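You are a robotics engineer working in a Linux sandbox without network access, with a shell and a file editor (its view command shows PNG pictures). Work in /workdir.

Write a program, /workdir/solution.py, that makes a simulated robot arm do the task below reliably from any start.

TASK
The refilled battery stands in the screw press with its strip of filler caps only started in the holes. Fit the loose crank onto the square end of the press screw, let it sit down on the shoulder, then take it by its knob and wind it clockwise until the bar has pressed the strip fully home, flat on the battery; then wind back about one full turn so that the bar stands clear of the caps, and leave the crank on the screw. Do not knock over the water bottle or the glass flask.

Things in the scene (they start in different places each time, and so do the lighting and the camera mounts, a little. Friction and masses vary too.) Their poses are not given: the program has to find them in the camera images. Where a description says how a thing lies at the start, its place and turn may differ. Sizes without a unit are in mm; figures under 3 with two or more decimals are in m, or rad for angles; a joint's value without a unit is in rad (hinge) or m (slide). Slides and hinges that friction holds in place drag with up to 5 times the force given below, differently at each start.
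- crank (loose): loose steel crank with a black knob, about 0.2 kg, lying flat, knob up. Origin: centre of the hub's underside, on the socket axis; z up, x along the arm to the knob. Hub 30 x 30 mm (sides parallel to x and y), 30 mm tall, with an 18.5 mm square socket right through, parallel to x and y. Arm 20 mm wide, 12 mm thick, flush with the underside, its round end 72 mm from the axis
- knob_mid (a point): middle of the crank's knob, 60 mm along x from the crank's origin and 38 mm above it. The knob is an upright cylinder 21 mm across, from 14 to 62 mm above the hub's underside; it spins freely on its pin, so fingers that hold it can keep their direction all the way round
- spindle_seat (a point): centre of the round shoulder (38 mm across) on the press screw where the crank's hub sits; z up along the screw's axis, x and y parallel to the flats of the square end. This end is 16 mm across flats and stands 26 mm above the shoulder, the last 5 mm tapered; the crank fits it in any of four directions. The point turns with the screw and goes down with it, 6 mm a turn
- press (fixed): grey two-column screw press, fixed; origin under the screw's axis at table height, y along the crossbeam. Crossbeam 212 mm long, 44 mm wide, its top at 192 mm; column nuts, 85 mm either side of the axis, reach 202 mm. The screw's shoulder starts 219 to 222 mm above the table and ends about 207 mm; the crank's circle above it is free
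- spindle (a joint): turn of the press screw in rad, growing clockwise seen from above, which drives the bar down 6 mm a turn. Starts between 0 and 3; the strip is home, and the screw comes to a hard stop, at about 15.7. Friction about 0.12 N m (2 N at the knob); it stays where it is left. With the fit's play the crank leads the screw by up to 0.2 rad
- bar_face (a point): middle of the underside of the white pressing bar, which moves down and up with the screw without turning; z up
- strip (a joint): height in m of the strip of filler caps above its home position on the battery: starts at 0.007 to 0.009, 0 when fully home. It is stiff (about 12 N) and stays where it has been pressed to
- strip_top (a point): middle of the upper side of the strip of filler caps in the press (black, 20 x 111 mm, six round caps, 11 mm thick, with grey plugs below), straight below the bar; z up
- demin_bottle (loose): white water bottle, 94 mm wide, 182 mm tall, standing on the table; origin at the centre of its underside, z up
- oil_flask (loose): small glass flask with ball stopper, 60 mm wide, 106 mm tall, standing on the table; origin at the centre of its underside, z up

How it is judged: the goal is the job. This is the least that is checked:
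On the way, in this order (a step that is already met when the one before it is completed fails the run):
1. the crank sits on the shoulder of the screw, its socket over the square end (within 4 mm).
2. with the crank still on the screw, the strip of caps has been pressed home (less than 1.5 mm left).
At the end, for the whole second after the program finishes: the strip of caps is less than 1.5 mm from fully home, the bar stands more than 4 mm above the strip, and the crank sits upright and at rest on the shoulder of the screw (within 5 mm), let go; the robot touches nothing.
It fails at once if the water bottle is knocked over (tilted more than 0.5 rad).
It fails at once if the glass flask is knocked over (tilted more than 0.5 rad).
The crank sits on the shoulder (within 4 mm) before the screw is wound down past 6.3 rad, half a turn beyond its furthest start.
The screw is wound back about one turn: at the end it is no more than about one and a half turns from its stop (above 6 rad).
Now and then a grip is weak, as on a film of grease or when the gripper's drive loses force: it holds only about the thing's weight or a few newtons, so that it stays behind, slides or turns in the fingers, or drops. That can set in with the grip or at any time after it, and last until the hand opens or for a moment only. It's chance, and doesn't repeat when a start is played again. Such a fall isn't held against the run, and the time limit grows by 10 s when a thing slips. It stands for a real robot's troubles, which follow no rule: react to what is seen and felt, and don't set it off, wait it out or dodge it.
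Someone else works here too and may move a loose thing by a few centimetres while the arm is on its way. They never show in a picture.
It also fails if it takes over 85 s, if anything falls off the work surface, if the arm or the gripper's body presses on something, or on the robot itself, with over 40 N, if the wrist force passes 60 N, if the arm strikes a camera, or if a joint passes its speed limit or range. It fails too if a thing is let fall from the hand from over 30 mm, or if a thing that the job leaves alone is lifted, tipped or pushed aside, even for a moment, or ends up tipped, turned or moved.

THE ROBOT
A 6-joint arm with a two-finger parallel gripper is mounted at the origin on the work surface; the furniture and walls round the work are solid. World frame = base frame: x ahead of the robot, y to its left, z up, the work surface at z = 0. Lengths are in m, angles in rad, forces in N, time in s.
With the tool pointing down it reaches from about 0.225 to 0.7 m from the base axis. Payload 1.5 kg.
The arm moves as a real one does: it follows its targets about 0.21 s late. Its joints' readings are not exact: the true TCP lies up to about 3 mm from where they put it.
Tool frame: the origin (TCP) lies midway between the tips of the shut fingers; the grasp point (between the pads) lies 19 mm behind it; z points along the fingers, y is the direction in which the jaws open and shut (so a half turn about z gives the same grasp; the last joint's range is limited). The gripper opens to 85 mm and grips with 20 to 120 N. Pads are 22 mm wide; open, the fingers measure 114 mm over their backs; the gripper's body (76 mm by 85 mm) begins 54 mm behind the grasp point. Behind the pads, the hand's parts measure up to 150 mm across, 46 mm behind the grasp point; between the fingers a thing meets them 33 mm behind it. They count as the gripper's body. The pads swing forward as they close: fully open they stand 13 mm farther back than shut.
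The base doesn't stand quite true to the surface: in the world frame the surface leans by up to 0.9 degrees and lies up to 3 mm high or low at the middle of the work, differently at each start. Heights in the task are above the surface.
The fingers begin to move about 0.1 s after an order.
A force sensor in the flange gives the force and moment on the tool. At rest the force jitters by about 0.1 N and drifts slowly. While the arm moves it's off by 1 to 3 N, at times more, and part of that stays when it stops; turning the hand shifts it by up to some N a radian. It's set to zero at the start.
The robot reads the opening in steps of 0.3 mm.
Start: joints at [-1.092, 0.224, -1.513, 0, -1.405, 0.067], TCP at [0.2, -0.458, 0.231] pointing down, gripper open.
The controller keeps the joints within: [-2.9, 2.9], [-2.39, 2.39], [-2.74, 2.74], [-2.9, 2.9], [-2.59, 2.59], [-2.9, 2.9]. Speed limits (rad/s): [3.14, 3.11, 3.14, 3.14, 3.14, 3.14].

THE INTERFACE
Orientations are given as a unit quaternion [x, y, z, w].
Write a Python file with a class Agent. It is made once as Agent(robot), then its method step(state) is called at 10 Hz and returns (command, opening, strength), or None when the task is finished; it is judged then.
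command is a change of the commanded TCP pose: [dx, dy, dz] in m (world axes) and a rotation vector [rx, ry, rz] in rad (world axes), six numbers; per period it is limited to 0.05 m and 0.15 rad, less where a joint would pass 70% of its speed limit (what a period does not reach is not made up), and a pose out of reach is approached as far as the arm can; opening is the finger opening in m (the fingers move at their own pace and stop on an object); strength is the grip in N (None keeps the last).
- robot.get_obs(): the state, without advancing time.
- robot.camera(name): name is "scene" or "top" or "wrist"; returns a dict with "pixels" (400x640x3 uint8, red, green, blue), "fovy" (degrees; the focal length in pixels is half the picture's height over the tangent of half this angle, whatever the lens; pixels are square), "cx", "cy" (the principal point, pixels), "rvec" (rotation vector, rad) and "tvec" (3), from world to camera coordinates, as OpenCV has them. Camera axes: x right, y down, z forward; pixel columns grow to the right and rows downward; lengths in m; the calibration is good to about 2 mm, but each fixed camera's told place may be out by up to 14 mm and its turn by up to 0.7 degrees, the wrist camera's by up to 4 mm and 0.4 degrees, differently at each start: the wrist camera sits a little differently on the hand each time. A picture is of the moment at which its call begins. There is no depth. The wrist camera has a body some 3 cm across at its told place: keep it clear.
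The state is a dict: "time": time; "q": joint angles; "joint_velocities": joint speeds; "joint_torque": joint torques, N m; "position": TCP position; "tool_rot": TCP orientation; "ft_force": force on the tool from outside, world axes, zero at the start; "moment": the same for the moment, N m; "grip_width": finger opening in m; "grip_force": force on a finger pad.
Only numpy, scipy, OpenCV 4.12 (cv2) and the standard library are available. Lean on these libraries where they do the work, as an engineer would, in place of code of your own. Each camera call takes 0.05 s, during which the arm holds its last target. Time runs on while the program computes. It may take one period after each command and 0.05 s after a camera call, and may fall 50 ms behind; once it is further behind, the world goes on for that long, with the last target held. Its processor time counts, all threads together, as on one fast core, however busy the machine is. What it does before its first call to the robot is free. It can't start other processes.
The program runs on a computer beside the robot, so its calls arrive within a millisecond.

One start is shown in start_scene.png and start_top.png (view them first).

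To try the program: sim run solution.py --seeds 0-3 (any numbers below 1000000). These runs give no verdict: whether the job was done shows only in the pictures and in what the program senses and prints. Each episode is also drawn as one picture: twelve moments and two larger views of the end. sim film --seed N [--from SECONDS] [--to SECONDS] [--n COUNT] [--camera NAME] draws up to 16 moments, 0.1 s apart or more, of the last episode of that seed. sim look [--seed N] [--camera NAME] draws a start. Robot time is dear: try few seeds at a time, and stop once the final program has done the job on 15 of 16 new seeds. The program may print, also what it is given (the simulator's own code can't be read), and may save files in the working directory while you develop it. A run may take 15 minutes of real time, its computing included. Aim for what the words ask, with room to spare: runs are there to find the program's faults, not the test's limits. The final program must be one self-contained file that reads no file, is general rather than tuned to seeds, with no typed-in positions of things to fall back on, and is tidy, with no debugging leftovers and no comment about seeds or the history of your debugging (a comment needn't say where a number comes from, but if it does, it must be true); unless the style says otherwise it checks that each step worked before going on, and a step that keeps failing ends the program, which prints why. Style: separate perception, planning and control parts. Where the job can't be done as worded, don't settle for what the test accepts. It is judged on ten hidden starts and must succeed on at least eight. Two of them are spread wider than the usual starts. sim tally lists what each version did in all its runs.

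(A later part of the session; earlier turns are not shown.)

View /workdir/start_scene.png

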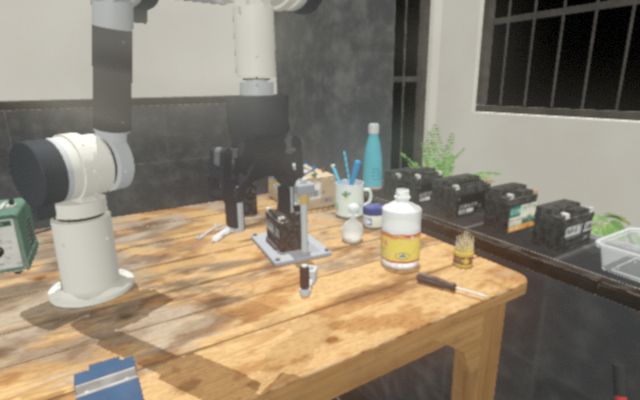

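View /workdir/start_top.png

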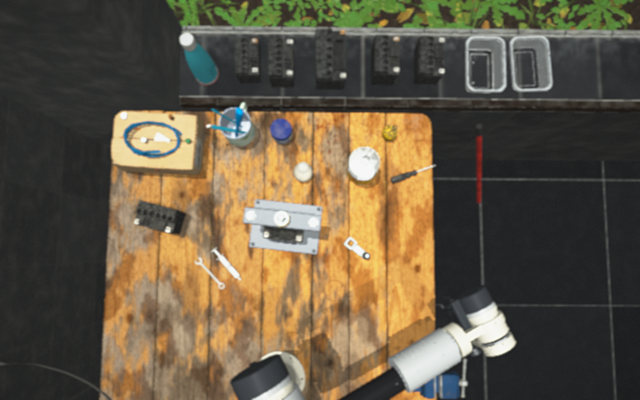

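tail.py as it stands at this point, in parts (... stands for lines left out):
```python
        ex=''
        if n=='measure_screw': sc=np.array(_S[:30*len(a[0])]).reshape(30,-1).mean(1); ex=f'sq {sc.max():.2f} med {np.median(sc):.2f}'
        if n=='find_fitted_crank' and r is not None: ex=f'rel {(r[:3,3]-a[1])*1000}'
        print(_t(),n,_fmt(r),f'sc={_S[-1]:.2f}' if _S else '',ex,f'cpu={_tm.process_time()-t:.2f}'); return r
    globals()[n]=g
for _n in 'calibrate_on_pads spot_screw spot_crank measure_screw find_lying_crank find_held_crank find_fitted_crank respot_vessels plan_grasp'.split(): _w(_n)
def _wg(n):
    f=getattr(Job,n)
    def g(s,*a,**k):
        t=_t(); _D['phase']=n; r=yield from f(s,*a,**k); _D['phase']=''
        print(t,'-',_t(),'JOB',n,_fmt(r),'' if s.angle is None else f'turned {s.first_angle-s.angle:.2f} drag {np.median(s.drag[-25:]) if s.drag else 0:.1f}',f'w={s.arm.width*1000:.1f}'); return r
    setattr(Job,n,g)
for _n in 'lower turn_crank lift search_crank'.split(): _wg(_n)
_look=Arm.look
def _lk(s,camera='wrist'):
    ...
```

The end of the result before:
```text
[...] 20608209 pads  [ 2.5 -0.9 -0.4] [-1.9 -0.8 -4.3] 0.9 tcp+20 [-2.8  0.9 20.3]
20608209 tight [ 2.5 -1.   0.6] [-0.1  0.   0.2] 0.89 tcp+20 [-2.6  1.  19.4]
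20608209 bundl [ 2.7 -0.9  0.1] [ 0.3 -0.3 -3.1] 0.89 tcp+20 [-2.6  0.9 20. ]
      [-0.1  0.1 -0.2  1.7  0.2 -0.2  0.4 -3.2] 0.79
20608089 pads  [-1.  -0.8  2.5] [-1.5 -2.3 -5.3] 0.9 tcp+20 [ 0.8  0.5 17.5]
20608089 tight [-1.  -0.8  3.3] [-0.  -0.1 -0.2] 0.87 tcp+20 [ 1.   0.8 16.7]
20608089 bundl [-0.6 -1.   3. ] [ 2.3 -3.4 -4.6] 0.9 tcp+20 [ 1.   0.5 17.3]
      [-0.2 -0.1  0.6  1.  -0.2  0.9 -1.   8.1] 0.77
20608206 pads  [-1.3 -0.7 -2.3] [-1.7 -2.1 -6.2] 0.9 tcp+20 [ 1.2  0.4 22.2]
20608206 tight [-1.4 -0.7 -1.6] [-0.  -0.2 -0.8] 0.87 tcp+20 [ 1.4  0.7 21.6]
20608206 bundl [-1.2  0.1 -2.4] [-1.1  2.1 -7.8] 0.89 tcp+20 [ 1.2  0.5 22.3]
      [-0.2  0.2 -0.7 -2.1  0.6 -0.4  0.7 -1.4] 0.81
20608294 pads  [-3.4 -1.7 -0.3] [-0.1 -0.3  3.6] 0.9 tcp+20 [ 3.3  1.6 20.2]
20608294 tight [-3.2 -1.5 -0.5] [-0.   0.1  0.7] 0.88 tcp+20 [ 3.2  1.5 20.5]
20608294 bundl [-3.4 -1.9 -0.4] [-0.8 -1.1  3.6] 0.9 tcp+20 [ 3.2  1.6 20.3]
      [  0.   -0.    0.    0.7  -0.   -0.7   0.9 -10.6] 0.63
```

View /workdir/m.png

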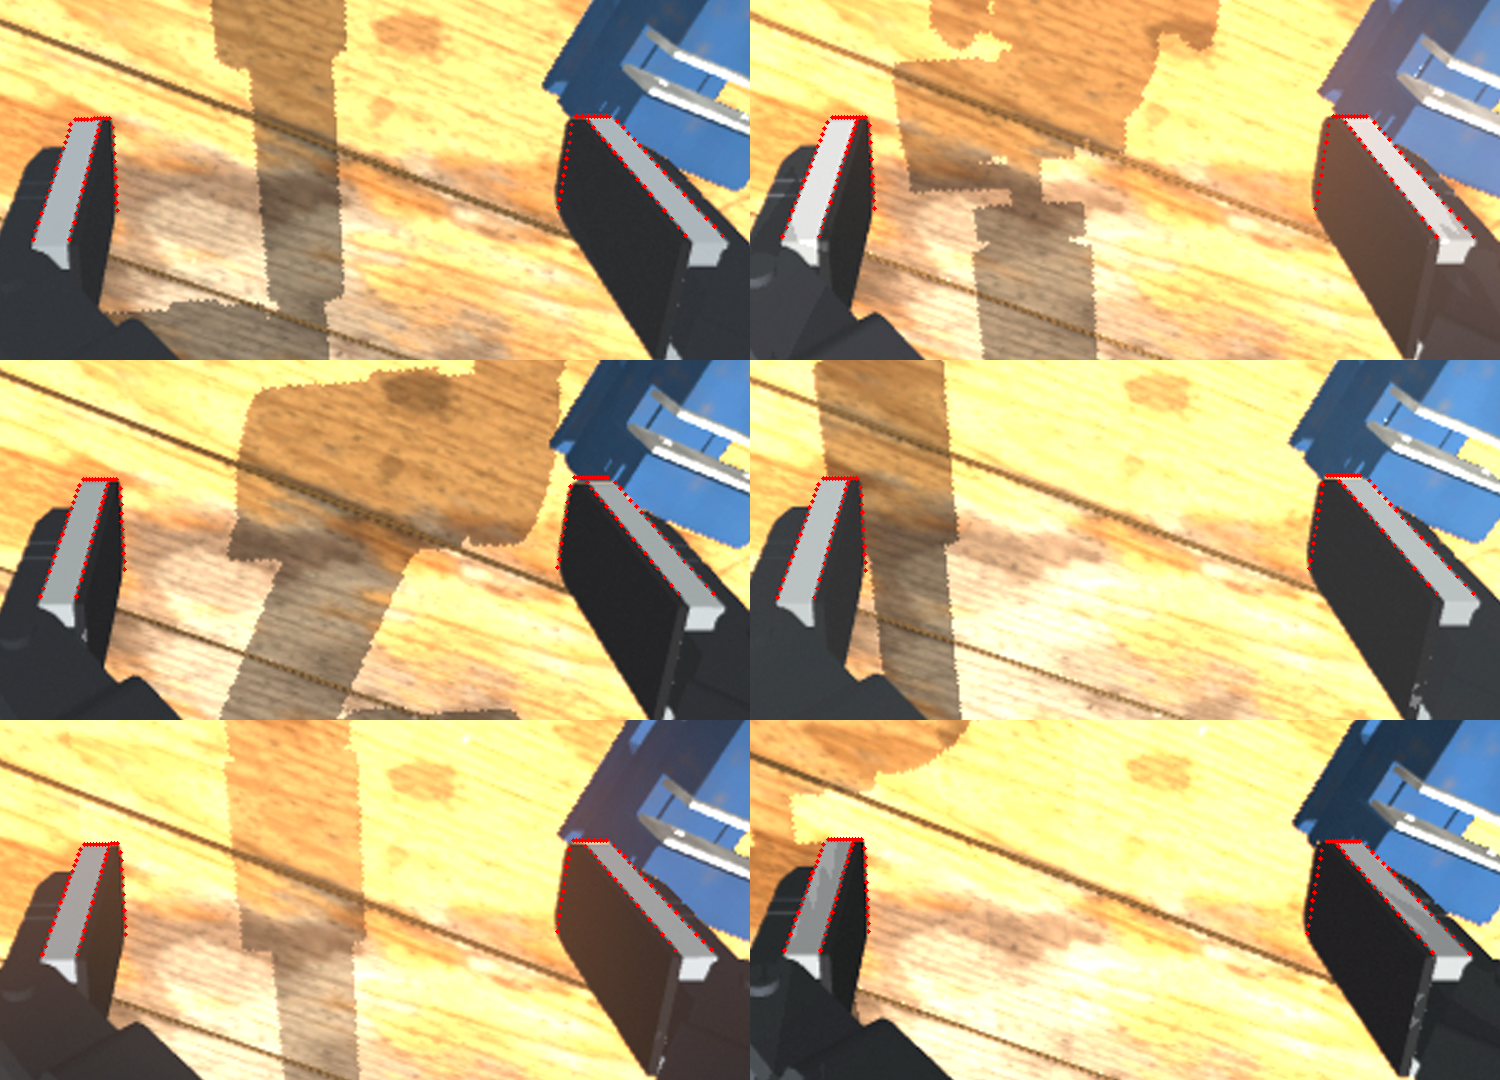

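```bash
cd /workdir; python3 - <<'E'
s=open('solution.py').read()
def rep(a,b):
    global s
    assert s.count(a)>=1,a
    s=s.replace(a,b)
def between(a,b,new):
    global s
    i=s.index(a); j=s.index(b,i); s=s[:i]+new+s[j:]
rep("STOP_EARLIEST, STOP_LATEST = 12.7, 15.9  # turn of the crank from its start to the hard stop\nPLAY = 0.17 ","STOP_EARLIEST, STOP_LATEST = 12.7, 15.9  # turn of the crank from its start to the screw's stop\nPLAY = 0.2 ")
between("def match_pattern","    points, shades = pattern",'''def match_pattern(view, channel, pattern, centre, reach, cell, yaws, count=1):
    """The best (correlation, pose) pairs for a thing standing level with a centre and within reach of it."""
''')
rep("view.plan(channel, z, low - border * cell, cell, shape + 2 * border), (0, 0), 0.5)\n             for z","view.plan(channel, centre[2] + z, low - border * cell, cell, shape + 2 * border),\n                                 (0, 0), 0.5) for z")
rep("low[1] + j * cell, 0)","low[1] + j * cell, centre[2])")
rep("WORKSPACE = (0.47, -0.03),","WORKSPACE = (0.47, -0.03, 0.0),")
rep("    if len(edges) < 20:","    if len(edges) < 30:")
between("def find_lying_crank","def squared",'''def find_lying_crank(view, last):
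    """The pose of the crank lying knob up near where it was last seen, from a wrist view, or None."""
    matches = match_pattern(view, view.greyness(), crank_pattern(-0.8), last[:3, 3], 0.08, 2 * MM,
                            np.arange(0, 2 * np.pi, 0.1), count=2)
    best, crank = 0, None
    for guess in (matches[0][1], last, matches[0][1] @ pose(yaw=0.06), matches[0][1] @ pose(yaw=-0.06), matches[1][1]):
        best, crank = max((best, crank), fit_crank(view, guess, [4 * MM] * 3 + [0.1, 0.002, 0.002]), key=first)
        if best > CRANK_CLEAR:
            break
    return pose(crank[:3, 3], yaw_of(crank)) if best > CRANK_SEEN else None


''')
rep("CRANK_SEEN = 0.58  # the least edge score that counts as seeing the crank","CRANK_SEEN, CRANK_CLEAR = 0.6, 0.76  # edge scores: the least that counts, and one that ends the search")
rep("def span(half):",'''def first(pair):
    return pair[0]


def span(half):''')
rep("key=lambda found: found[0]","key=first"); rep("key=lambda option: option[0]","key=first")
between("def find_held_crank","def find_fitted_crank",'''def find_held_crank(view, expected):
    """The crank's pose in the tool frame, or None if it has slid or turned too far between the pads."""
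    def in_hand(x):
        return pose((0, 0, -0.01)) @ nudge(x) @ pose((0, 0, 0.01)) @ expected

    def fit(start):
        spread = [3 * MM, 0.5 * MM, 3 * MM, 0.02, 0.1, 0.02]
        x = fit_edges([(view, CRANK)], lambda x: [view.hand @ in_hand(x)], spread, [9, 6, 4, 2.5, 2], start)
        return edge_score(view, CRANK, view.hand @ in_hand(x)), in_hand(x)

    score, held = fit(np.zeros(6))
    if score < 0.7:
        starts = [np.array([0, 0, slide, 0, turn, 0]) for slide in (0, 4 * MM) for turn in np.linspace(-0.4, 0.4, 11)]
        starts.sort(key=lambda x: -edge_score(view, CRANK, view.hand @ in_hand(x)))
        score, held = max([(score, held)] + [fit(start) for start in starts[:2]], key=first)
    return squared(held) if score > CRANK_SEEN else None


''')
between("    for guess in guesses[:3]:","\n\n# =====",'''    best, crank = 0, None
    for guess in guesses[:2] + [shifted(guesses[0], height * MM * UP) for height in (7, 14)]:
        best, crank = max((best, crank), fit_crank(view, guess, [1 * MM, 1 * MM, 3 * MM, 0.1, 0.05, 0.03]), key=first)
        if best > CRANK_CLEAR:
            break
    return crank if best > CRANK_SEEN else None
''')
rep("def path(start",'''def fit_to_carry(held):
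    """Whether the pads have enough of the hub, stand clear of its underside, and need not lean too far."""
    tips = apply(inv(held), [(-PAD_HALF, 0, 0), (PAD_HALF, 0, 0)])
    return tips[:, 2].min() > 1 * MM and tips[:, 2].mean() < 22 * MM and tilt_of(FLIP @ held) < 0.45


def path(start''')
between("    def move(self, goal","    def rise(",'''    def travel(self, goal, speed=0.35, stop=None):
        """Lead the target to a pose without waiting for the arm. Returns False if stop() came true."""
        for target in path(self.target, goal, speed):
            if stop and stop():
                return False
            yield self.command(target)
        return True

    def move(self, goal, speed=0.35, stop=None):
        """Go to a pose through free space and come to rest. Returns False if stop() came true."""
        for _ in range(3):
            if not (yield from self.travel(goal, speed, stop)):
                return False
            yield from self.settle()
            lost = np.abs(self.hand - self.target)
            if lost[:3, 3].max() < 4 * MM and lost.max() < 0.03:
                return not (stop and stop())
            self.target = self.hand  # the controller has dropped part of a command
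        raise JobError(f"the arm cannot reach {np.round(goal[:3, 3], 3)}")

    def probe(self, goal, speed, limit):
        """Go to a pose, but stop where the force changes by more than the limit. Returns whether it got there."""
        self.tare()
        for target in path(self.target, goal, speed) + [goal] * 3:
            if norm(self.force) > limit:
                yield self.command(self.hand)
                return False
            yield self.command(target)
        return True

''')
between("    def rise(","    def set_fingers",'''    def rise(self, height=TRAVEL_HEIGHT, stop=None):
        """Draw the hand back along its axis, if it is below the given height."""
        if self.target[2, 3] > height - 1 * MM:
            return True
        return (yield from self.travel(backed_off(self.target, height - self.target[2, 3]), stop=stop))

    def holds(self, size):
        """Whether the pads press properly on a thing of the given size."""
        return abs(self.width - size) < 3 * MM and self.state["grip_force"] > 0.4 * self.strength

''')
between("class Job:","class Agent",'''class Job:
    """The steps of the job, each checked before the next begins."""

    HUB_GRIP, KNOB_GRIP, LIGHT_GRIP = 80.0, 50.0, 20.0
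    KNOB_OPENING, KNOB_GRASP_HEIGHT = 45 * MM, 22 * MM
    FAST, SLOW = 0.15, 0.07  # turn of the crank in a period
    STOP_FORCE, JAM_FORCE = 5.0, 20.0  # on the knob, over the screw's usual drag

    def __init__(self, arm):
        self.arm = arm
        self.scene = self.seat = self.camera = self.parked = None
        self.first_angle = self.angle = None  # direction of the crank on the screw, counted through whole turns
        self.drags = []  # forces against the knob while the screw ran freely
        self.free_angle = None  # the last angle at which it did

    def run(self):
        crank = self.look_round()
        yield from self.locate_screw()
        yield from self.fit_crank(crank)
        yield from self.wind_home()
        yield from self.wind_back()
        yield from self.arm.move(shifted(self.arm.target, 0.03 * UP))

    # ---- finding things

    def look_round(self):
        """Calibrate the wrist camera and survey the table. Returns the crank's rough pose or None."""
        arm = self.arm
        self.parked = shifted(arm.hand, (TRAVEL_HEIGHT - arm.hand[2, 3]) * UP)
        view = arm.look()
        arm.camera_correction = calibrate_on_pads(view)
        self.camera = view.eye(view.hand)
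        top = arm.look("top")
        self.scene = survey(top)
        return spot_crank(top)

    def locate_screw(self):
        """Measure the screw from above, from two or more sides."""
        arm, rough = self.arm, self.scene.press
        press, best, views = rough, 0.5, []
        for turn, height in ((0.6, TRAVEL_HEIGHT), (-0.7, 0.265), (-1.6, 0.265), (1.4, 0.265)):
            yield from arm.move(downward((*press[:2, 3], height), bearing(press[:3, 3]) + turn))
            views.append(arm.look())
            best, press = max((best, press), spot_screw(views[-1], press), key=first)
            if len(views) > 1:
                measured, self.seat, sure = measure_screw(views, press)
                if sure:
                    top_view_error = (measured - rough)[:3, 3]
                    self.scene = Scene(measured, *(shifted(place, top_view_error) for place in self.scene[1:]))
                    return
        raise JobError("the screw's square end could not be made out from four sides")

    def search_crank(self):
        """Take the arm out of the top view and look for the crank there."""
        yield from self.arm.rise()
        yield from self.arm.move(self.parked)
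        crank = spot_crank(self.arm.look("top"))
        if crank is None:
            raise JobError("the crank is nowhere to be seen lying knob up on the table")
        return crank

    # ---- bringing the crank onto the screw

    def fit_crank(self, crank):
        """Fetch the crank and seat it on the shoulder, starting again whenever the grip fails."""
        arm = self.arm
        for _ in range(5):
            if crank is None:
                crank = yield from self.search_crank()
            crank = yield from self.reach_for(crank)
            if crank is None:
                continue
            grasp = arm.target
            held = yield from self.lift(crank)
            if held is not None and (yield from self.carry_and_lower(held)):
                if (yield from self.let_go_and_check()):
                    return
                crank = None
            elif not (yield from self.put_back(grasp, crank)):
                crank = None
        raise JobError("the crank could not be brought onto the screw in five tries")

    def reach_for(self, crank):
        """Bring the open fingers round the hub, looking again on the way. Returns the crank's pose or None."""
        arm = self.arm
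        crank = pose((*crank[:2, 3], self.scene.press[2, 3]), yaw_of(crank))
        grasp = plan_grasp(crank, self.scene, self.camera, arm.target)
        yield from arm.rise()
        arm.opening = grasp.opening
        yield from arm.move(downward((*crank[:2, 3], TRAVEL_HEIGHT), yaw_of(grasp.hand)))
        for _ in range(6):
            view = arm.look()
            crank = find_lying_crank(view, crank)
            if crank is None:
                return None
            if arm.target[2, 3] > 0.2:
                self.scene = respot_vessels(view, self.scene)
            grasp = plan_grasp(crank, self.scene, self.camera, arm.target)
            if grasp.clearance < LEAST_CLEARANCE:
                raise JobError("there is no room for the hand round the crank")
            arm.opening = grasp.opening
            ready = backed_off(grasp.hand, 0.07)
            error = inv(ready) @ arm.target
            if norm(error[:3, 3]) < 12 * MM and np.abs(error[:3, :3] - np.eye(3)).max() < 0.16:
                if norm(error[:2, 3]) > 3 * MM:
                    yield from arm.travel(ready, 0.1)
                yield from arm.travel(backed_off(grasp.hand, 0.045), 0.1)
                if (yield from arm.probe(grasp.hand, 0.05, 8)):
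                    return crank
            else:
                yield from arm.rise()
                yield from arm.travel(backed_off(grasp.hand, TRAVEL_HEIGHT - grasp.hand[2, 3]))
            yield from arm.move(ready)
        return None

    def hub_lost(self):
        return not self.arm.holds(2 * HUB_HALF)

    def lift(self, crank):
        """Grip the hub and lift it a little. Returns the crank's pose in the tool frame, or None."""
        arm = self.arm
        yield from arm.set_fingers(0, self.HUB_GRIP)
        expected = squared(inv(arm.hand) @ crank)
        if not (yield from arm.move(backed_off(arm.target, 0.02), 0.1, self.hub_lost)):
            return None
        held = find_held_crank(arm.look(), expected)
        if held is None or tilt_of(inv(expected) @ held) > 0.15 or not fit_to_carry(held):
            return None
        return held

    def carry_and_lower(self, held):
        """Carry the crank to the screw and lower it. Returns whether it may be let go of there."""
        arm = self.arm
        goal = plan_fit(self.seat, held, arm.target)
        above = goal @ pose((0, 0, SQUARE_TOP + 0.012))
        self.first_angle = self.angle = yaw_of(goal)
        if not ((yield from arm.rise(stop=self.hub_lost))
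                and (yield from arm.move(above @ inv(held), stop=self.hub_lost))):
            return False
        for miss in [(0, 0), (0, 0), (2, 0), (-2, 0), (0, 2), (0, -2)]:
            held = find_held_crank(arm.look(), held)
            if held is None or not fit_to_carry(held):
                return False
            height = yield from self.lower(shifted(goal @ inv(held), np.r_[miss, 0] * MM))
            if height < 6 * MM or (self.hub_lost() and (height < TAPER_START or arm.width < HUB_HALF)):
                return True
            if not (yield from arm.move(above @ inv(held), 0.1, self.hub_lost)):
                return False
        return False

    def lower(self, seated):
        """Lower the hand to its seated pose, giving way to side forces. Returns the height left over."""
        arm = self.arm
        height = SQUARE_TOP + 3 * MM
        yield from arm.travel(shifted(seated, height * UP), 0.1)
        yield from arm.wait(3)
        arm.tare()
        aside = np.zeros(3)
        while height > -6 * MM and arm.force[2] < 6 and arm.width > HUB_HALF:
            if norm(arm.force[:2]) > 1.2:
                aside[:2] += np.clip(0.1 * MM * arm.force[:2], -0.5 * MM, 0.5 * MM)
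            height -= 2.5 * MM if 5 * MM < height < 18 * MM else 1.5 * MM
            yield arm.command(shifted(seated, aside + height * UP))
        height = arm.hand[2, 3] - seated[2, 3]
        yield arm.command(shifted(seated, aside + height * UP))
        return height

    def put_back(self, grasp, crank):
        """Lay a badly held crank down where it was picked up, and let go. Returns False if it fell on the way."""
        arm = self.arm

        def fallen():
            return arm.width < 2 * ARM_HALF - 4 * MM

        start = arm.hand[2, 3] - grasp[2, 3]
        if start > 0.06 and not fallen():
            if norm((inv(grasp) @ arm.target)[:2, 3]) > 5 * MM:
                high = TRAVEL_HEIGHT + 0.04  # the crank may hang by its hub
                yield from arm.rise(high, fallen)
                yield from arm.travel(backed_off(grasp, high - grasp[2, 3]), stop=fallen)
            yield from arm.move(backed_off(grasp, 0.06), stop=fallen)
        if start > 0.06 and fallen():
            return False
        arm.strength = self.LIGHT_GRIP
        arm.tare()
        height, drawn = min(start, 0.06), 0.0
        while height > 2 * MM and drawn < KNOB_X and not fallen():
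            if arm.force[2] < 5:
                height -= 2.5 * MM
            elif height > 10 * MM:  # it stands on its far end: draw the hub away so that it swings flat
                drawn += 2.5 * MM
            else:
                break
            yield arm.command(shifted(backed_off(grasp, height), -drawn * crank[:3, 0]))
        yield from arm.wait(2)
        yield from arm.set_fingers(2 * HUB_HALF + 8 * MM)
        return True

    # ---- the crank on the screw

    def seat_at(self, angle):
        """The centre of the shoulder when the crank points along the given angle."""
        return self.seat[:3, 3] + LEAD * (angle - self.first_angle) * UP

    def knob_at(self, angle):
        """Where the TCP holds the knob when the crank points along the given angle."""
        return self.seat_at(angle) + KNOB_X * heading(angle) + self.KNOB_GRASP_HEIGHT * UP

    def let_go_and_check(self):
        """Let go and hover over the knob. Returns whether the crank sits on the shoulder, after a push if need be."""
        arm = self.arm
        yield from arm.set_fingers(max(arm.width, 2 * KNOB_RADIUS) + 9 * MM)
        clear = self.seat_at(self.angle)[2] + CAP_TOP + 0.01
        yield from arm.rise(clear + max(arm.hand[2, 3] - self.knob_at(self.angle)[2], 0))
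        yaw = yaw_of(arm.target)
        for _ in range(3):
            arm.opening = self.KNOB_OPENING
            yield from arm.move(downward((*self.knob_at(self.angle)[:2], max(clear, arm.target[2, 3])), yaw), 0.2)
            crank = find_fitted_crank(arm.look(), self.seat_at(self.angle), self.angle, 0.6)
            if crank is None:
                yaw -= 0.8 * np.sign(twist(arm.target))
                continue
            self.angle += wrap(yaw_of(crank) - self.angle)
            gap = crank[:3, 3] - self.seat_at(self.angle)
            if norm(gap[:2]) > 5 * MM:
                return False
            if gap[2] < 3 * MM:
                return True
            yield from self.push_hub(gap[2])
        return False

    def push_hub(self, gap):
        """Push a crank that has stuck above the shoulder down with the shut fingers."""
        arm = self.arm
        top = downward(self.seat_at(self.angle) + HUB_TOP * UP, yaw_of(arm.target))
        arm.opening = 0
        yield from arm.travel(shifted(top, (CAP_TOP + gap - 0.02) * UP), 0.2)
        yield from arm.move(shifted(top, (gap + 5 * MM) * UP), 0.1)
        yield from arm.probe(shifted(top, -3 * MM * UP), 0.02, 10)
        yield from arm.travel(shifted(top, (CAP_TOP + gap - 0.02) * UP), 0.2)

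    def recheck(self):
        if not (yield from self.let_go_and_check()):
            raise JobError("the crank no longer sits on the screw's shoulder")

    def take_knob(self):
        """From above the knob, go down and grip it. Returns whether the fingers hold it."""
        arm = self.arm
        if not (yield from arm.probe(downward(self.knob_at(self.angle), yaw_of(arm.target)), 0.08, 10)):
            return False
        yield from arm.wait(2)
        arm.tare()
        yield from arm.set_fingers(0, self.KNOB_GRIP)
        return arm.holds(2 * KNOB_RADIUS)

    def turn_crank(self, end, stop_from):
        """Lead the gripped knob round to an angle, giving way to forces across its path.

        Past the angle stop_from it goes slowly and feels for the screw's stop.
        Returns "done", "stopped", "jammed" or "slipped"; self.angle follows the hand.
        """
        arm = self.arm
        sense, yaw = np.sign(end - self.angle), yaw_of(arm.target)
        led, rate, resting, outcome = self.angle, 0.0, 0, "done"
        offset = arm.target[:3, 3] - self.knob_at(led)
        recent = deque(maxlen=4)
        while resting < 4:
            self.angle += wrap(bearing(arm.hand[:3, 3] - offset - self.seat[:3, 3]) - self.angle)
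            outward, force = heading(self.angle), arm.force
            recent.append(-sense * force @ np.cross(UP, outward))
            usual = np.median(self.drags) if len(self.drags) > 10 else 10.0
            excess = sum(recent) / recent.maxlen - usual
            if not arm.holds(2 * KNOB_RADIUS):
                outcome = "slipped"
            elif sense * (self.angle - stop_from) > 0 and excess > self.STOP_FORCE:
                outcome = "stopped"
            elif recent[-1] - usual > self.JAM_FORCE:
                outcome = "jammed"
            if outcome != "done":
                yield arm.command(downward(self.knob_at(self.angle) + offset, yaw))
                yield from arm.wait(3)
                break
            if rate > self.SLOW:
                self.drags.append(recent[-1])
            if excess < 1 and rate >= self.SLOW and abs(self.angle - led) < 1 and recent[0] > usual - 2:
                self.free_angle = self.angle
            across = np.array([force @ outward, force[2]])
            give = np.clip(0.04 * MM * (across - np.clip(across, -2, 2)), -0.6 * MM, 0.6 * MM)
            offset += give[0] * outward + give[1] * UP
            offset[2] = np.clip(offset[2], -3 * MM, 3 * MM)
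            rate = min(rate + 0.03, self.FAST, self.SLOW + 0.25 * max(sense * (stop_from - led), 0), sense * (end - led))
            led += sense * rate
            resting += rate < 1e-6
            yield arm.command(downward(self.knob_at(led) + offset, yaw))
        return outcome

    def wind_home(self):
        """Wind clockwise until the screw's stop is felt."""
        outcome = "no grip"
        for attempt in range(5):
            if attempt:
                yield from self.recheck()
            if (yield from self.take_knob()):
                outcome = yield from self.turn_crank(self.first_angle - STOP_LATEST - 2, self.first_angle - STOP_EARLIEST)
                if outcome == "stopped":
                    return
        raise JobError(f"the screw's stop was not reached in five tries (last: {outcome})")

    def wind_back(self):
        """Wind back one turn from where the stop began to be felt, let go, and check this by sight."""
        home = np.clip(self.free_angle, self.angle + 0.5, self.angle + 1.5)
        end = home + 2 * np.pi + 2 * PLAY
        for attempt in range(5):
            if attempt == 0 or (yield from self.take_knob()):
                yield from self.turn_crank(end, end)
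            yield from self.recheck()
            if self.angle > end - 0.3:
                return
        raise JobError("the screw could not be wound back in five tries")


''')
rep("import namedtuple","import deque, namedtuple")
rep("def fit_crank(self, crank)","def mount_crank(self, crank)"); rep("self.fit_crank(crank)","self.mount_crank(crank)")
rep(" and abs(self.angle - led) < 1 and recent[0] > usual - 2:",":")
open('solution.py','w').write(s)
t=open('tail.py').read()
t=t.replace("'lower turn_crank lift search_crank'","'lower turn_crank lift search_crank put_back push_hub carry_and_lower'").replace("drag {np.median(s.drag[-25:]) if s.drag else 0:.1f}","free {s.first_angle-(s.free_angle or 0):.2f} drag {np.median(s.drags) if s.drags else 0:.1f}")
t=t.replace("f'sc={_S[-1]:.2f}' if _S","f'sc={max(_S[-4:]):.2f} n={len(_S)}' if _S").replace("w={s.arm.width*1000:.1f}'","w={s.arm.width*1000:.1f} g={s.arm.state[\"grip_force\"]:.0f}'")
t=t.replace("calibrate_on_pads spot_screw spot_crank measure","measure").replace(" respot_vessels plan"," plan")
t=t.replace("        print(_t(),n,","        if n=='measure_screw': ex+=f' s0mod {(yaw_of(r[0])-yaw_of(r[1]))%(np.pi/2):.2f}'\n        print(_t(),n,")
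open('tail.py','w').write(t)
E
./go.sh 6-11
```

```text
seed 6: ran (41.56 s, 0.76 s of it while the program computed)
  peaks (forces smoothed over 0.04 s; joint_speed as a share of its limit): {'wrist_N': 41.49, 'joint_speed': 0.4}
  printed:
    4.5 measure_screw ([472.35 22.43 -1.72 -0.07  0.   0. ], [472.35 22.43 219.03 -0.54  0.   0. ], True) sc=0.88 n=62 sq 0.82 med 0.48 s0mod 0.47 cpu=0.20
    4.5 plan_grasp ([ 431.2 -201.53  6.28  -0.39  0.   -0. ], 0.044, 0.022)   cpu=0.00
    6.3 find_lying_crank [ 425.35 -195.69  -0.82  -0.41  0.   0. ] sc=0.89 n=1  cpu=0.08
    6.3 plan_grasp ([ 429.02 -197.28  7.18  -0.41  0.   -0. ], 0.044, 0.025)   cpu=0.00
    8.0 find_lying_crank [ 425.93 -194.97  -0.48  -0.41  0.   0. ] sc=0.81 n=1  cpu=0.09
    8.0 plan_grasp ([ 429.59 -196.59  7.52  -0.41  0.   -0. ], 0.044, 0.025)   cpu=0.00
    11.0 find_held_crank [-4.48 -0.  8.71 0.  -0.03 -0. ] sc=0.75 n=1  cpu=0.05
    9.8 - 11.0 JOB lift [-4.48 -0.  8.71 0.  -0.03 -0. ]  w=28.5 g=79
    13.5 find_held_crank [-4.81 0.  9.06 0.  -0.03 -0. ] sc=0.74 n=1  cpu=0.06
    13.5 - 16.0 JOB lower 0.001 turned 0.00 free -0.54 drag 0.0 w=28.5 g=82
    11.0 - 16.0 JOB carry_and_lower True turned 0.00 free -0.54 drag 0.0 w=28.5 g=82
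    17.6 find_fitted_crank [469.07 21.85 216.71 -0.53  0.03 -0.05] sc=0.72 n=29 rel [-3.28 -0.58 -2.32] cpu=0.31
    19.7 - 32.6 JOB turn_crank stopped turned 15.16 free 14.39 drag 3.3 w=19.8 g=51
    32.6 - 38.3 JOB turn_crank done turned 7.73 free 8.01 drag 3.4 w=19.8 g=51
    39.5 find_fitted_crank [472.09 22.77 211.43 -2.11  0.01 -0.02] sc=0.84 n=26 rel [-0.26  0.34 -0.22] cpu=0.18
    saved d/run_20915795.pk
seed 7: stopped at 85.00 s: out of time (85.0 s, 1.27 s of it while the program computed)
  peaks (forces smoothed over 0.04 s; joint_speed as a share of its limit): {'wrist_N': 22.79, 'joint_speed': 0.4}
  printed:
    4.6 measure_screw ([445.91 47.59  1.06 -0.15  0.   0. ], [445.91 47.59 221.67 -0.97  0.   0. ], True) sc=0.86 n=62 sq 0.53 med 0.38 s0mod 0.82 cpu=0.20
    4.6 plan_grasp ([ 425.52 -268.97  9.06  -1.44  0.   -0. ], 0.044, 0.126)   cpu=0.00
    6.6 find_lying_crank [ 412.36 -261.84  -3.58  -1.4   0.   0. ] sc=0.82 n=1  cpu=0.09
    6.6 plan_grasp ([ 413.02 -265.78  4.42  -1.4   0.   -0. ], 0.044, 0.115)   cpu=0.00
    8.4 find_lying_crank [ 412.98 -261.26  -3.5  -1.41  0.   0. ] sc=0.84 n=1  cpu=0.08
    8.4 plan_grasp ([ 413.6 -265.21  4.5  -1.41  0.   -0. ], 0.044, 0.114)   cpu=0.00
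    11.5 find_held_crank [-3.63 -0.  9.05 -0.  0.01 -0. ] sc=0.57 n=25  cpu=0.27
    10.3 - 11.5 JOB lift [-3.63 -0.  9.05 -0.  0.01 -0. ]  w=28.5 g=78
    14.3 find_held_crank [-4.12 -0.  8.96 -0.  -0.03 -0. ] sc=0.76 n=1  cpu=0.05
    14.3 - 16.0 JOB lower 0.020 turned 0.00 free -0.97 drag 0.0 w=28.5 g=81
    16.9 find_held_crank [-4.43 -0.  9.13 -0.  -0.03 -0. ] sc=0.74 n=1  cpu=0.05
    16.9 - 18.4 JOB lower 0.021 turned 0.00 free -0.97 drag 0.0 w=28.5 g=80
    19.3 find_held_crank [-4.7 -0.  9.29 -0.  -0.03 -0. ] sc=0.73 n=1  cpu=0.05
    19.3 - 20.8 JOB lower 0.021 turned 0.00 free -0.97 drag 0.0 w=28.5 g=80
    21.6 find_held_crank [-4.74 -0.  9.32 -0.  -0.03 -0. ] sc=0.72 n=1  cpu=0.05
    21.6 - 22.9 JOB lower 0.024 turned 0.00 free -0.97 drag 0.0 w=28.5 g=81
    23.6 find_held_crank [-4.91 -0.  9.46 -0.  -0.04 -0. ] sc=0.73 n=1  cpu=0.05
    23.6 - 25.3 JOB lower 0.019 turned 0.00 free -0.97 drag 0.0 w=28.5 g=79
    26.2 find_held_crank [-4.77 -0.  9.42 -0.  -0.03 -0. ] sc=0.73 n=1  cpu=0.05
    26.2 - 27.5 JOB lower 0.024 turned 0.00 free -0.97 drag 0.0 w=28.5 g=82
    11.5 - 28.2 JOB carry_and_lower False turned 0.00 free -0.97 drag 0.0 w=28.5 g=79
    28.2 - 34.1 JOB put_back True turned 0.00 free -0.97 drag 0.0 w=38.2 g=0
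    34.1 plan_grasp ([ 413.6 -265.21  9.06  -1.41  0.   -0. ], 0.044, 0.114)   cpu=0.00
    35.8 find_lying_crank [ 409.01 -262.46  -2.57  -1.37  0.   0. ] sc=0.89 n=1  cpu=0.09
    35.8 plan_grasp ([ 409.83 -266.37  5.43  -1.37  0.   -0. ], 0.044, 0.120)   cpu=0.00
    37.6 find_lying_crank [ 409.37 -262.37  -3.13  -1.37  0.   0. ] sc=0.85 n=1  cpu=0.07
    37.6 plan_grasp ([ 410.17 -266.29  4.87  -1.37  0.   -0. ], 0.044, 0.120)   cpu=0.00
    40.8 find_held_crank [-5.64 -0.  9.78 0.  -0.05 -0. ] sc=0.77 n=25  cpu=0.26
    39.6 - 40.8 JOB lift [-5.64 -0.  9.78 0.  -0.05 -0. ] turned 0.00 free -0.97 drag 0.0 w=28.5 g=78
    43.6 find_held_crank [-5.63 -0.  9.75 0.  -0.05 -0. ] sc=0.75 n=1  cpu=0.05
    43.6 - 45.2 JOB lower 0.020 turned 0.00 free -0.97 drag 0.0 w=28.5 g=80
    46.1 find_held_crank [-5.75 0.  9.82 -0.  -0.06 -0. ] sc=0.74 n=1  cpu=0.05
    46.1 - 47.4 JOB lower 0.024 turned 0.00 free -0.97 drag 0.0 w=28.5 g=79
    48.1 find_held_crank [-5.77 -0.  9.93 -0.  -0.06 -0. ] sc=0.74 n=1  cpu=0.06
    48.1 - 49.7 JOB lower 0.020 turned 0.00 free -0.97 drag 0.0 w=28.5 g=81
    50.5 find_held_crank [-4.93 0.  9.54 0.  -0.03 -0. ] sc=0.73 n=1  cpu=0.07
    50.5 - 51.7 JOB lower 0.024 turned 0.00 free -0.97 drag 0.0 w=28.5 g=81
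    52.4 find_held_crank [-5.11 -0.  9.72 0.  -0.03 -0. ] sc=0.73 n=1  cpu=0.06
    52.4 - 54.1 JOB lower 0.019 turned 0.00 free -0.97 drag 0.0 w=28.5 g=79
    55.0 find_held_crank [-5.05 0.  9.66 0.  -0.03 -0. ] sc=0.73 n=1  cpu=0.05
    55.0 - 56.3 JOB lower 0.024 turned 0.00 free -0.97 drag 0.0 w=28.5 g=82
    40.8 - 57.0 JOB carry_and_lower False turned 0.00 free -0.97 drag 0.0 w=28.5 g=79
    57.0 - 62.9 JOB put_back True turned 0.00 free -0.97 drag 0.0 w=38.2 g=0
    62.9 plan_grasp ([ 410.17 -266.29  9.06  -1.37  0.   -0. ], 0.044, 0.120)   cpu=0.00
    64.6 find_lying_crank [ 405.61 -263.41  -2.31  -1.33  0.   0. ] sc=0.89 n=1  cpu=0.11
    64.6 plan_grasp ([ 406.58 -267.29  5.69  -1.33  0.   -0. ], 0.044, 0.124)   cpu=0.00
    66.4 find_lying_crank [ 405.82 -263.12  -3.66  -1.33  0.   0. ] sc=0.85 n=1  cpu=0.10
    66.4 plan_grasp ([ 406.79 -267.   4.34  -1.33  0.   -0. ], 0.044, 0.124)   cpu=0.00
    69.6 find_held_crank None sc=0.57 n=25  cpu=0.32
    68.4 - 69.6 JOB lift None turned 0.00 free -0.97 drag 0.0 w=28.5 g=78
    69.6 - 71.1 JOB put_back True turned 0.00 free -0.97 drag 0.0 w=38.2 g=0
    71.1 plan_grasp ([ 406.79 -267.   9.06  -1.33  0.   -0. ], 0.044, 0.124)   cpu=0.01
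    72.8 find_lying_crank [ 401.9 -264.7  -3.12  -1.28  0.   0. ] sc=0.88 n=1  cpu=0.09
    72.8 plan_grasp ([ 403.06 -268.53  4.88  -1.28  0.   -0. ], 0.044, 0.128)   cpu=0.00
    74.6 find_lying_crank [ 402.58 -264.95  -2.51  -1.28  0.   0. ] sc=0.84 n=1  cpu=0.11
    74.6 plan_grasp ([ 403.72 -268.78  5.49  -1.28  0.   -0. ], 0.044, 0.127)   cpu=0.00
    77.7 find_held_crank [-4.78 -0.  10.39 0.  -0.02 -0. ] sc=0.76 n=1  cpu=0.06
    76.5 - 77.7 JOB lift [-4.78 -0.  10.39 0.  -0.02 -0. ] turned 0.00 free -0.97 drag 0.0 w=28.5 g=78
    80.5 find_held_crank [-4.8 -0.  10.2  0.  -0.03 -0. ] sc=0.75 n=1  cpu=0.07
    80.5 - 82.0 JOB lower 0.020 turned 0.00 free -0.97 drag 0.0 w=28.5 g=80
    82.9 find_held_crank [-5.2  0.  10.44 0.  -0.03 -0. ] sc=0.74 n=1  cpu=0.06
    saved d/run_20915871.pk
    82.9 - 84.5 JOB lower 0.021 turned 0.00 free -0.97 drag 0.0 w=28.5 g=80
seed 8: ran (50.23 s, 0.68 s of it while the program computed)
  peaks (forces smoothed over 0.04 s; joint_speed as a share of its limit): {'wrist_N': 18.84, 'joint_speed': 0.4}; upsets: ['crank was moved 16 mm at 10.2 s']
  printed:
    4.6 measure_screw ([514.02 74.63 -6.06  0.18  0.   0. ], [514.02 74.63 216.72 -0.15  0.   0. ], True) sc=0.95 n=62 sq 0.80 med 0.45 s0mod 0.33 cpu=0.20
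    4.6 plan_grasp ([ 421.53 -263.7   1.94  -1.18  0.   -0. ], 0.044, 0.023)   cpu=0.00
    6.8 find_lying_crank [ 419.9 -253.58  -4.15  -1.21  0.   0. ] sc=0.92 n=1  cpu=0.08
    6.8 plan_grasp ([ 421.3 -257.32  3.85  1.93  0.   -0. ], 0.044, 0.030)   cpu=0.01
    10.9 find_lying_crank [ 428.99 -239.51  -4.59  -1.21  0.   0. ] sc=0.87 n=1  cpu=0.07
    10.9 plan_grasp ([ 430.39 -243.26  3.41  1.93  0.   -0. ], 0.044, 0.028)   cpu=0.00
    13.6 find_lying_crank [ 429.23 -239.81  -4.6  -1.21  0.   0. ] sc=0.84 n=1  cpu=0.08
    13.6 plan_grasp ([ 430.63 -243.56  3.4   1.93  0.   -0. ], 0.044, 0.028)   cpu=0.00
    16.7 find_held_crank [ 4.04 0.  8.2  3.14 0.03 -0. ] sc=0.88 n=1  cpu=0.05
    15.5 - 16.7 JOB lift [ 4.04 0.  8.2  3.14 0.03 -0. ]  w=28.8 g=79
    19.6 find_held_crank [ 3.46 -0.  8.59 3.14 0.04 -0. ] sc=0.85 n=1  cpu=0.04
    19.6 - 22.2 JOB lower 0.000 turned 0.00 free -1.72 drag 0.0 w=28.8 g=82
    16.7 - 22.2 JOB carry_and_lower True turned 0.00 free -1.72 drag 0.0 w=28.8 g=82
    23.7 find_fitted_crank [514.32 74.46 215.76 -1.73 -0.04 -0.01] sc=0.79 n=26 rel [ 0.29 -0.17 -0.96] cpu=0.17
    25.6 - 41.0 JOB turn_crank stopped turned 16.81 free 15.73 drag 3.0 w=19.8 g=50
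    41.0 - 47.0 JOB turn_crank done turned 9.06 free 9.32 drag 3.1 w=19.8 g=50
    48.1 find_fitted_crank [514.89 74.  207.89  1.78  0.02  0. ] sc=0.83 n=26 rel [ 0.86 -0.63 -0.18] cpu=0.19
    saved d/run_20915708.pk
seed 9: ran (8.18 s, 0.53 s of it while the program computed)
  peaks (forces smoothed over 0.04 s; joint_speed as a share of its limit): {'wrist_N': 1.12, 'joint_speed': 0.49}
  printed:
    4.5 measure_screw ([477.44 31.42 -7.31  0.17  0.   0. ], [477.44 31.42 215.06  0.1  0.   0. ], True) sc=0.86 n=62 sq 0.81 med 0.48 s0mod 0.08 cpu=0.20
    4.5 plan_grasp ([ 573.17 -125.06  0.69  0.65  0.   -0. ], 0.044, -0.013)   cpu=0.06
    6.7 find_lying_crank [ 553.74 -133.48  -6.13  0.61  0.   0. ] sc=0.88 n=1  cpu=0.08
    6.7 plan_grasp ([ 557.01 -131.17  1.87  0.61  0.   -0. ], 0.044, -0.014)   cpu=0.05
    Stopped: there is no room for the hand round the crank.
    saved d/run_20915708.pk
seed 10: ran (42.88 s, 0.78 s of it while the program computed)
  peaks (forces smoothed over 0.04 s; joint_speed as a share of its limit): {'wrist_N': 19.17, 'joint_speed': 0.4}
  printed:
    4.6 measure_screw ([528.81 -8.66 -3.51 -0.2  0.   0. ], [528.81 -8.66 218.14  0.09  0.   0. ], True) sc=0.92 n=62 sq 0.79 med 0.46 s0mod 1.28 cpu=0.18
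    4.6 plan_grasp ([ 444.48 -293.97  4.49  -1.7   0.   0. ], 0.044, 0.111)   cpu=0.01
    6.7 find_lying_crank [ 442.53 -298.24  -4.18  -1.63  0.   0. ] sc=0.94 n=1  cpu=0.08
    6.7 plan_grasp ([ 442.27 -302.23  3.82  -1.63  0.   -0. ], 0.044, 0.107)   cpu=0.00
    8.4 find_lying_crank [ 442.61 -296.94  -3.02  -1.64  0.   0. ] sc=0.85 n=1  cpu=0.08
    8.4 plan_grasp ([ 442.34 -300.94  4.98  -1.64  0.   -0. ], 0.044, 0.107)   cpu=0.00
    11.4 find_held_crank [-4.64 -0.  8.42 0.  -0.02 -0. ] sc=0.76 n=1  cpu=0.05
    10.2 - 11.4 JOB lift [-4.64 -0.  8.42 0.  -0.02 -0. ]  w=28.5 g=80
    14.1 find_held_crank [-4.44 0.  8.3  0.  -0.02 -0. ] sc=0.76 n=1  cpu=0.05
    14.1 - 16.5 JOB lower 0.001 turned 0.00 free -1.48 drag 0.0 w=28.5 g=82
    11.4 - 16.5 JOB carry_and_lower True turned 0.00 free -1.48 drag 0.0 w=28.5 g=82
    18.0 find_fitted_crank [528.9  -7.63 217.87 -1.48  0.02 -0.01] sc=0.87 n=26 rel [ 0.09  1.04 -0.27] cpu=0.18
    20.0 - 33.8 JOB turn_crank stopped turned 15.79 free 14.98 drag 3.1 w=19.8 g=50
    33.8 - 39.5 JOB turn_crank done turned 8.35 free 8.63 drag 3.1 w=19.8 g=50
    40.8 find_fitted_crank [529.56 -8.56 209.08  2.71 -0.  -0.01] sc=0.86 n=26 rel [ 0.75  0.11 -1.08] cpu=0.20
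    saved d/run_20929826.pk
seed 11: ran (52.56 s, 2.61 s of it while the program computed)
  peaks (forces smoothed over 0.04 s; joint_speed as a share of its limit): {'wrist_N': 11.4, 'joint_speed': 0.42}
  printed:
    4.6 measure_screw ([550.79 64.2 -10.31 -0.13  0.   0. ], [550.79 64.2 211.81 -0.57  0.   0. ], True) sc=0.92 n=62 sq 0.79 med 0.47 s0mod 0.44 cpu=0.22
    4.6 plan_grasp ([ 562.17 -247.83  -2.31  -2.36  0.   -0. ], 0.044, 0.031)   cpu=0.01
    7.1 find_lying_crank [ 578.31 -245.17  -4.43  -2.29  0.   0. ] sc=0.92 n=1  cpu=0.07
    7.1 plan_grasp ([ 578.59 -247.11  4.07  -2.29  0.28  0.15], 0.044, 0.018)   cpu=0.04
    9.1 find_lying_crank [ 579.72 -243.3  -6.29  -2.29  0.   0. ] sc=0.83 n=2  cpu=0.14
    9.1 plan_grasp ([ 580.02 -245.23  2.21  -2.29  0.28  0.15], 0.044, 0.016)   cpu=0.07
    12.4 find_held_crank None sc=0.53 n=25  cpu=0.34
    11.2 - 12.4 JOB lift None  w=29.5 g=77
    12.4 - 14.1 JOB put_back True  w=38.2 g=0
    14.1 plan_grasp ([ 580.02 -245.23  -1.81  -2.29  0.28  0.15], 0.044, 0.016)   cpu=0.06
    16.2 find_lying_crank [ 578.43 -245.72  -3.63  -2.29  0.   0. ] sc=0.92 n=1  cpu=0.10
    16.2 plan_grasp ([ 578.72 -247.66  4.87  -2.29  0.28  0.15], 0.044, 0.017)   cpu=0.06
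    18.3 find_lying_crank [ 580.07 -243.8  -6.21  -2.29  0.   0. ] sc=0.84 n=2  cpu=0.13
    18.3 plan_grasp ([ 580.37 -245.73  2.29  -2.29  0.28  0.15], 0.044, 0.016)   cpu=0.05
    21.8 find_held_crank None sc=0.50 n=25  cpu=0.33
    20.5 - 21.8 JOB lift None  w=29.5 g=77
    21.8 - 23.4 JOB put_back True  w=38.2 g=0
    23.4 plan_grasp ([ 580.37 -245.73  -1.81  -2.29  0.28  0.15], 0.044, 0.016)   cpu=0.06
    25.5 find_lying_crank [ 578.78 -246.25  -3.83  -2.29  0.   0. ] sc=0.92 n=1  cpu=0.11
    25.5 plan_grasp ([ 579.07 -248.19  4.67  -2.29  0.28  0.15], 0.044, 0.016)   cpu=0.06
    27.6 find_lying_crank [ 580.36 -244.28  -6.18  -2.29  0.   0. ] sc=0.85 n=2  cpu=0.13
    27.6 plan_grasp ([ 580.65 -246.22  2.32  -2.29  0.28  0.15], 0.044, 0.015)   cpu=0.06
    31.0 find_held_crank None sc=0.54 n=25  cpu=0.31
    29.8 - 31.0 JOB lift None  w=29.5 g=77
    31.0 - 32.5 JOB put_back True  w=38.2 g=0
    32.5 plan_grasp ([ 580.65 -246.22  -1.81  -2.29  0.28  0.15], 0.044, 0.015)   cpu=0.05
    34.6 find_lying_crank [ 579.11 -246.67  -3.47  -2.29  0.   0. ] sc=0.92 n=1  cpu=0.10
    34.6 plan_grasp ([ 578.3 -247.6   4.92  -2.29  0.28  -0. ], 0.044, 0.005)   cpu=0.05
    36.7 find_lying_crank [ 580.37 -244.58  -6.36  -2.29  0.   0. ] sc=0.84 n=2  cpu=0.13
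    36.7 plan_grasp ([ 580.65 -246.52  2.13  -2.29  0.28  0.15], 0.044, 0.015)   cpu=0.06
    40.4 find_held_crank None sc=0.49 n=25  cpu=0.34
    39.2 - 40.4 JOB lift None  w=29.8 g=76
    40.4 - 41.9 JOB put_back True  w=38.2 g=0
    41.9 plan_grasp ([ 580.65 -246.52  -1.81  -2.29  0.28  0.15], 0.044, 0.015)   cpu=0.06
    44.0 find_lying_crank [ 579.26 -246.7  -4.08  -2.29  0.   0. ] sc=0.92 n=1  cpu=0.10
    44.0 plan_grasp ([ 578.45 -247.63  4.31  -2.29  0.28  -0. ], 0.044, 0.005)   cpu=0.06
    46.0 find_lying_crank [ 580.5 -244.73  -6.36  -2.29  0.   0. ] sc=0.83 n=2  cpu=0.15
    46.0 plan_grasp ([ 580.79 -246.67  2.14  -2.29  0.28  0.15], 0.044, 0.015)   cpu=0.06
    49.7 find_held_crank None sc=0.50 n=25  cpu=0.31
    48.5 - 49.7 JOB lift None  w=29.8 g=76
    49.7 - 51.3 JOB put_back True  w=38.2 g=0
    Stopped: the crank could not be brought onto the screw in five tries.
    saved d/run_20974734.pk
seed 6 drawn, picture: /workdir/pics/film_18_6.png
seed 7 drawn, picture: /workdir/pics/film_18_7.png
seed 8 drawn, picture: /workdir/pics/film_18_8.png
seed 9 drawn, picture: /workdir/pics/film_18_9.png
seed 10 drawn, picture: /workdir/pics/film_18_10.png
seed 11 drawn, picture: /workdir/pics/film_18_11.png
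6 run
```

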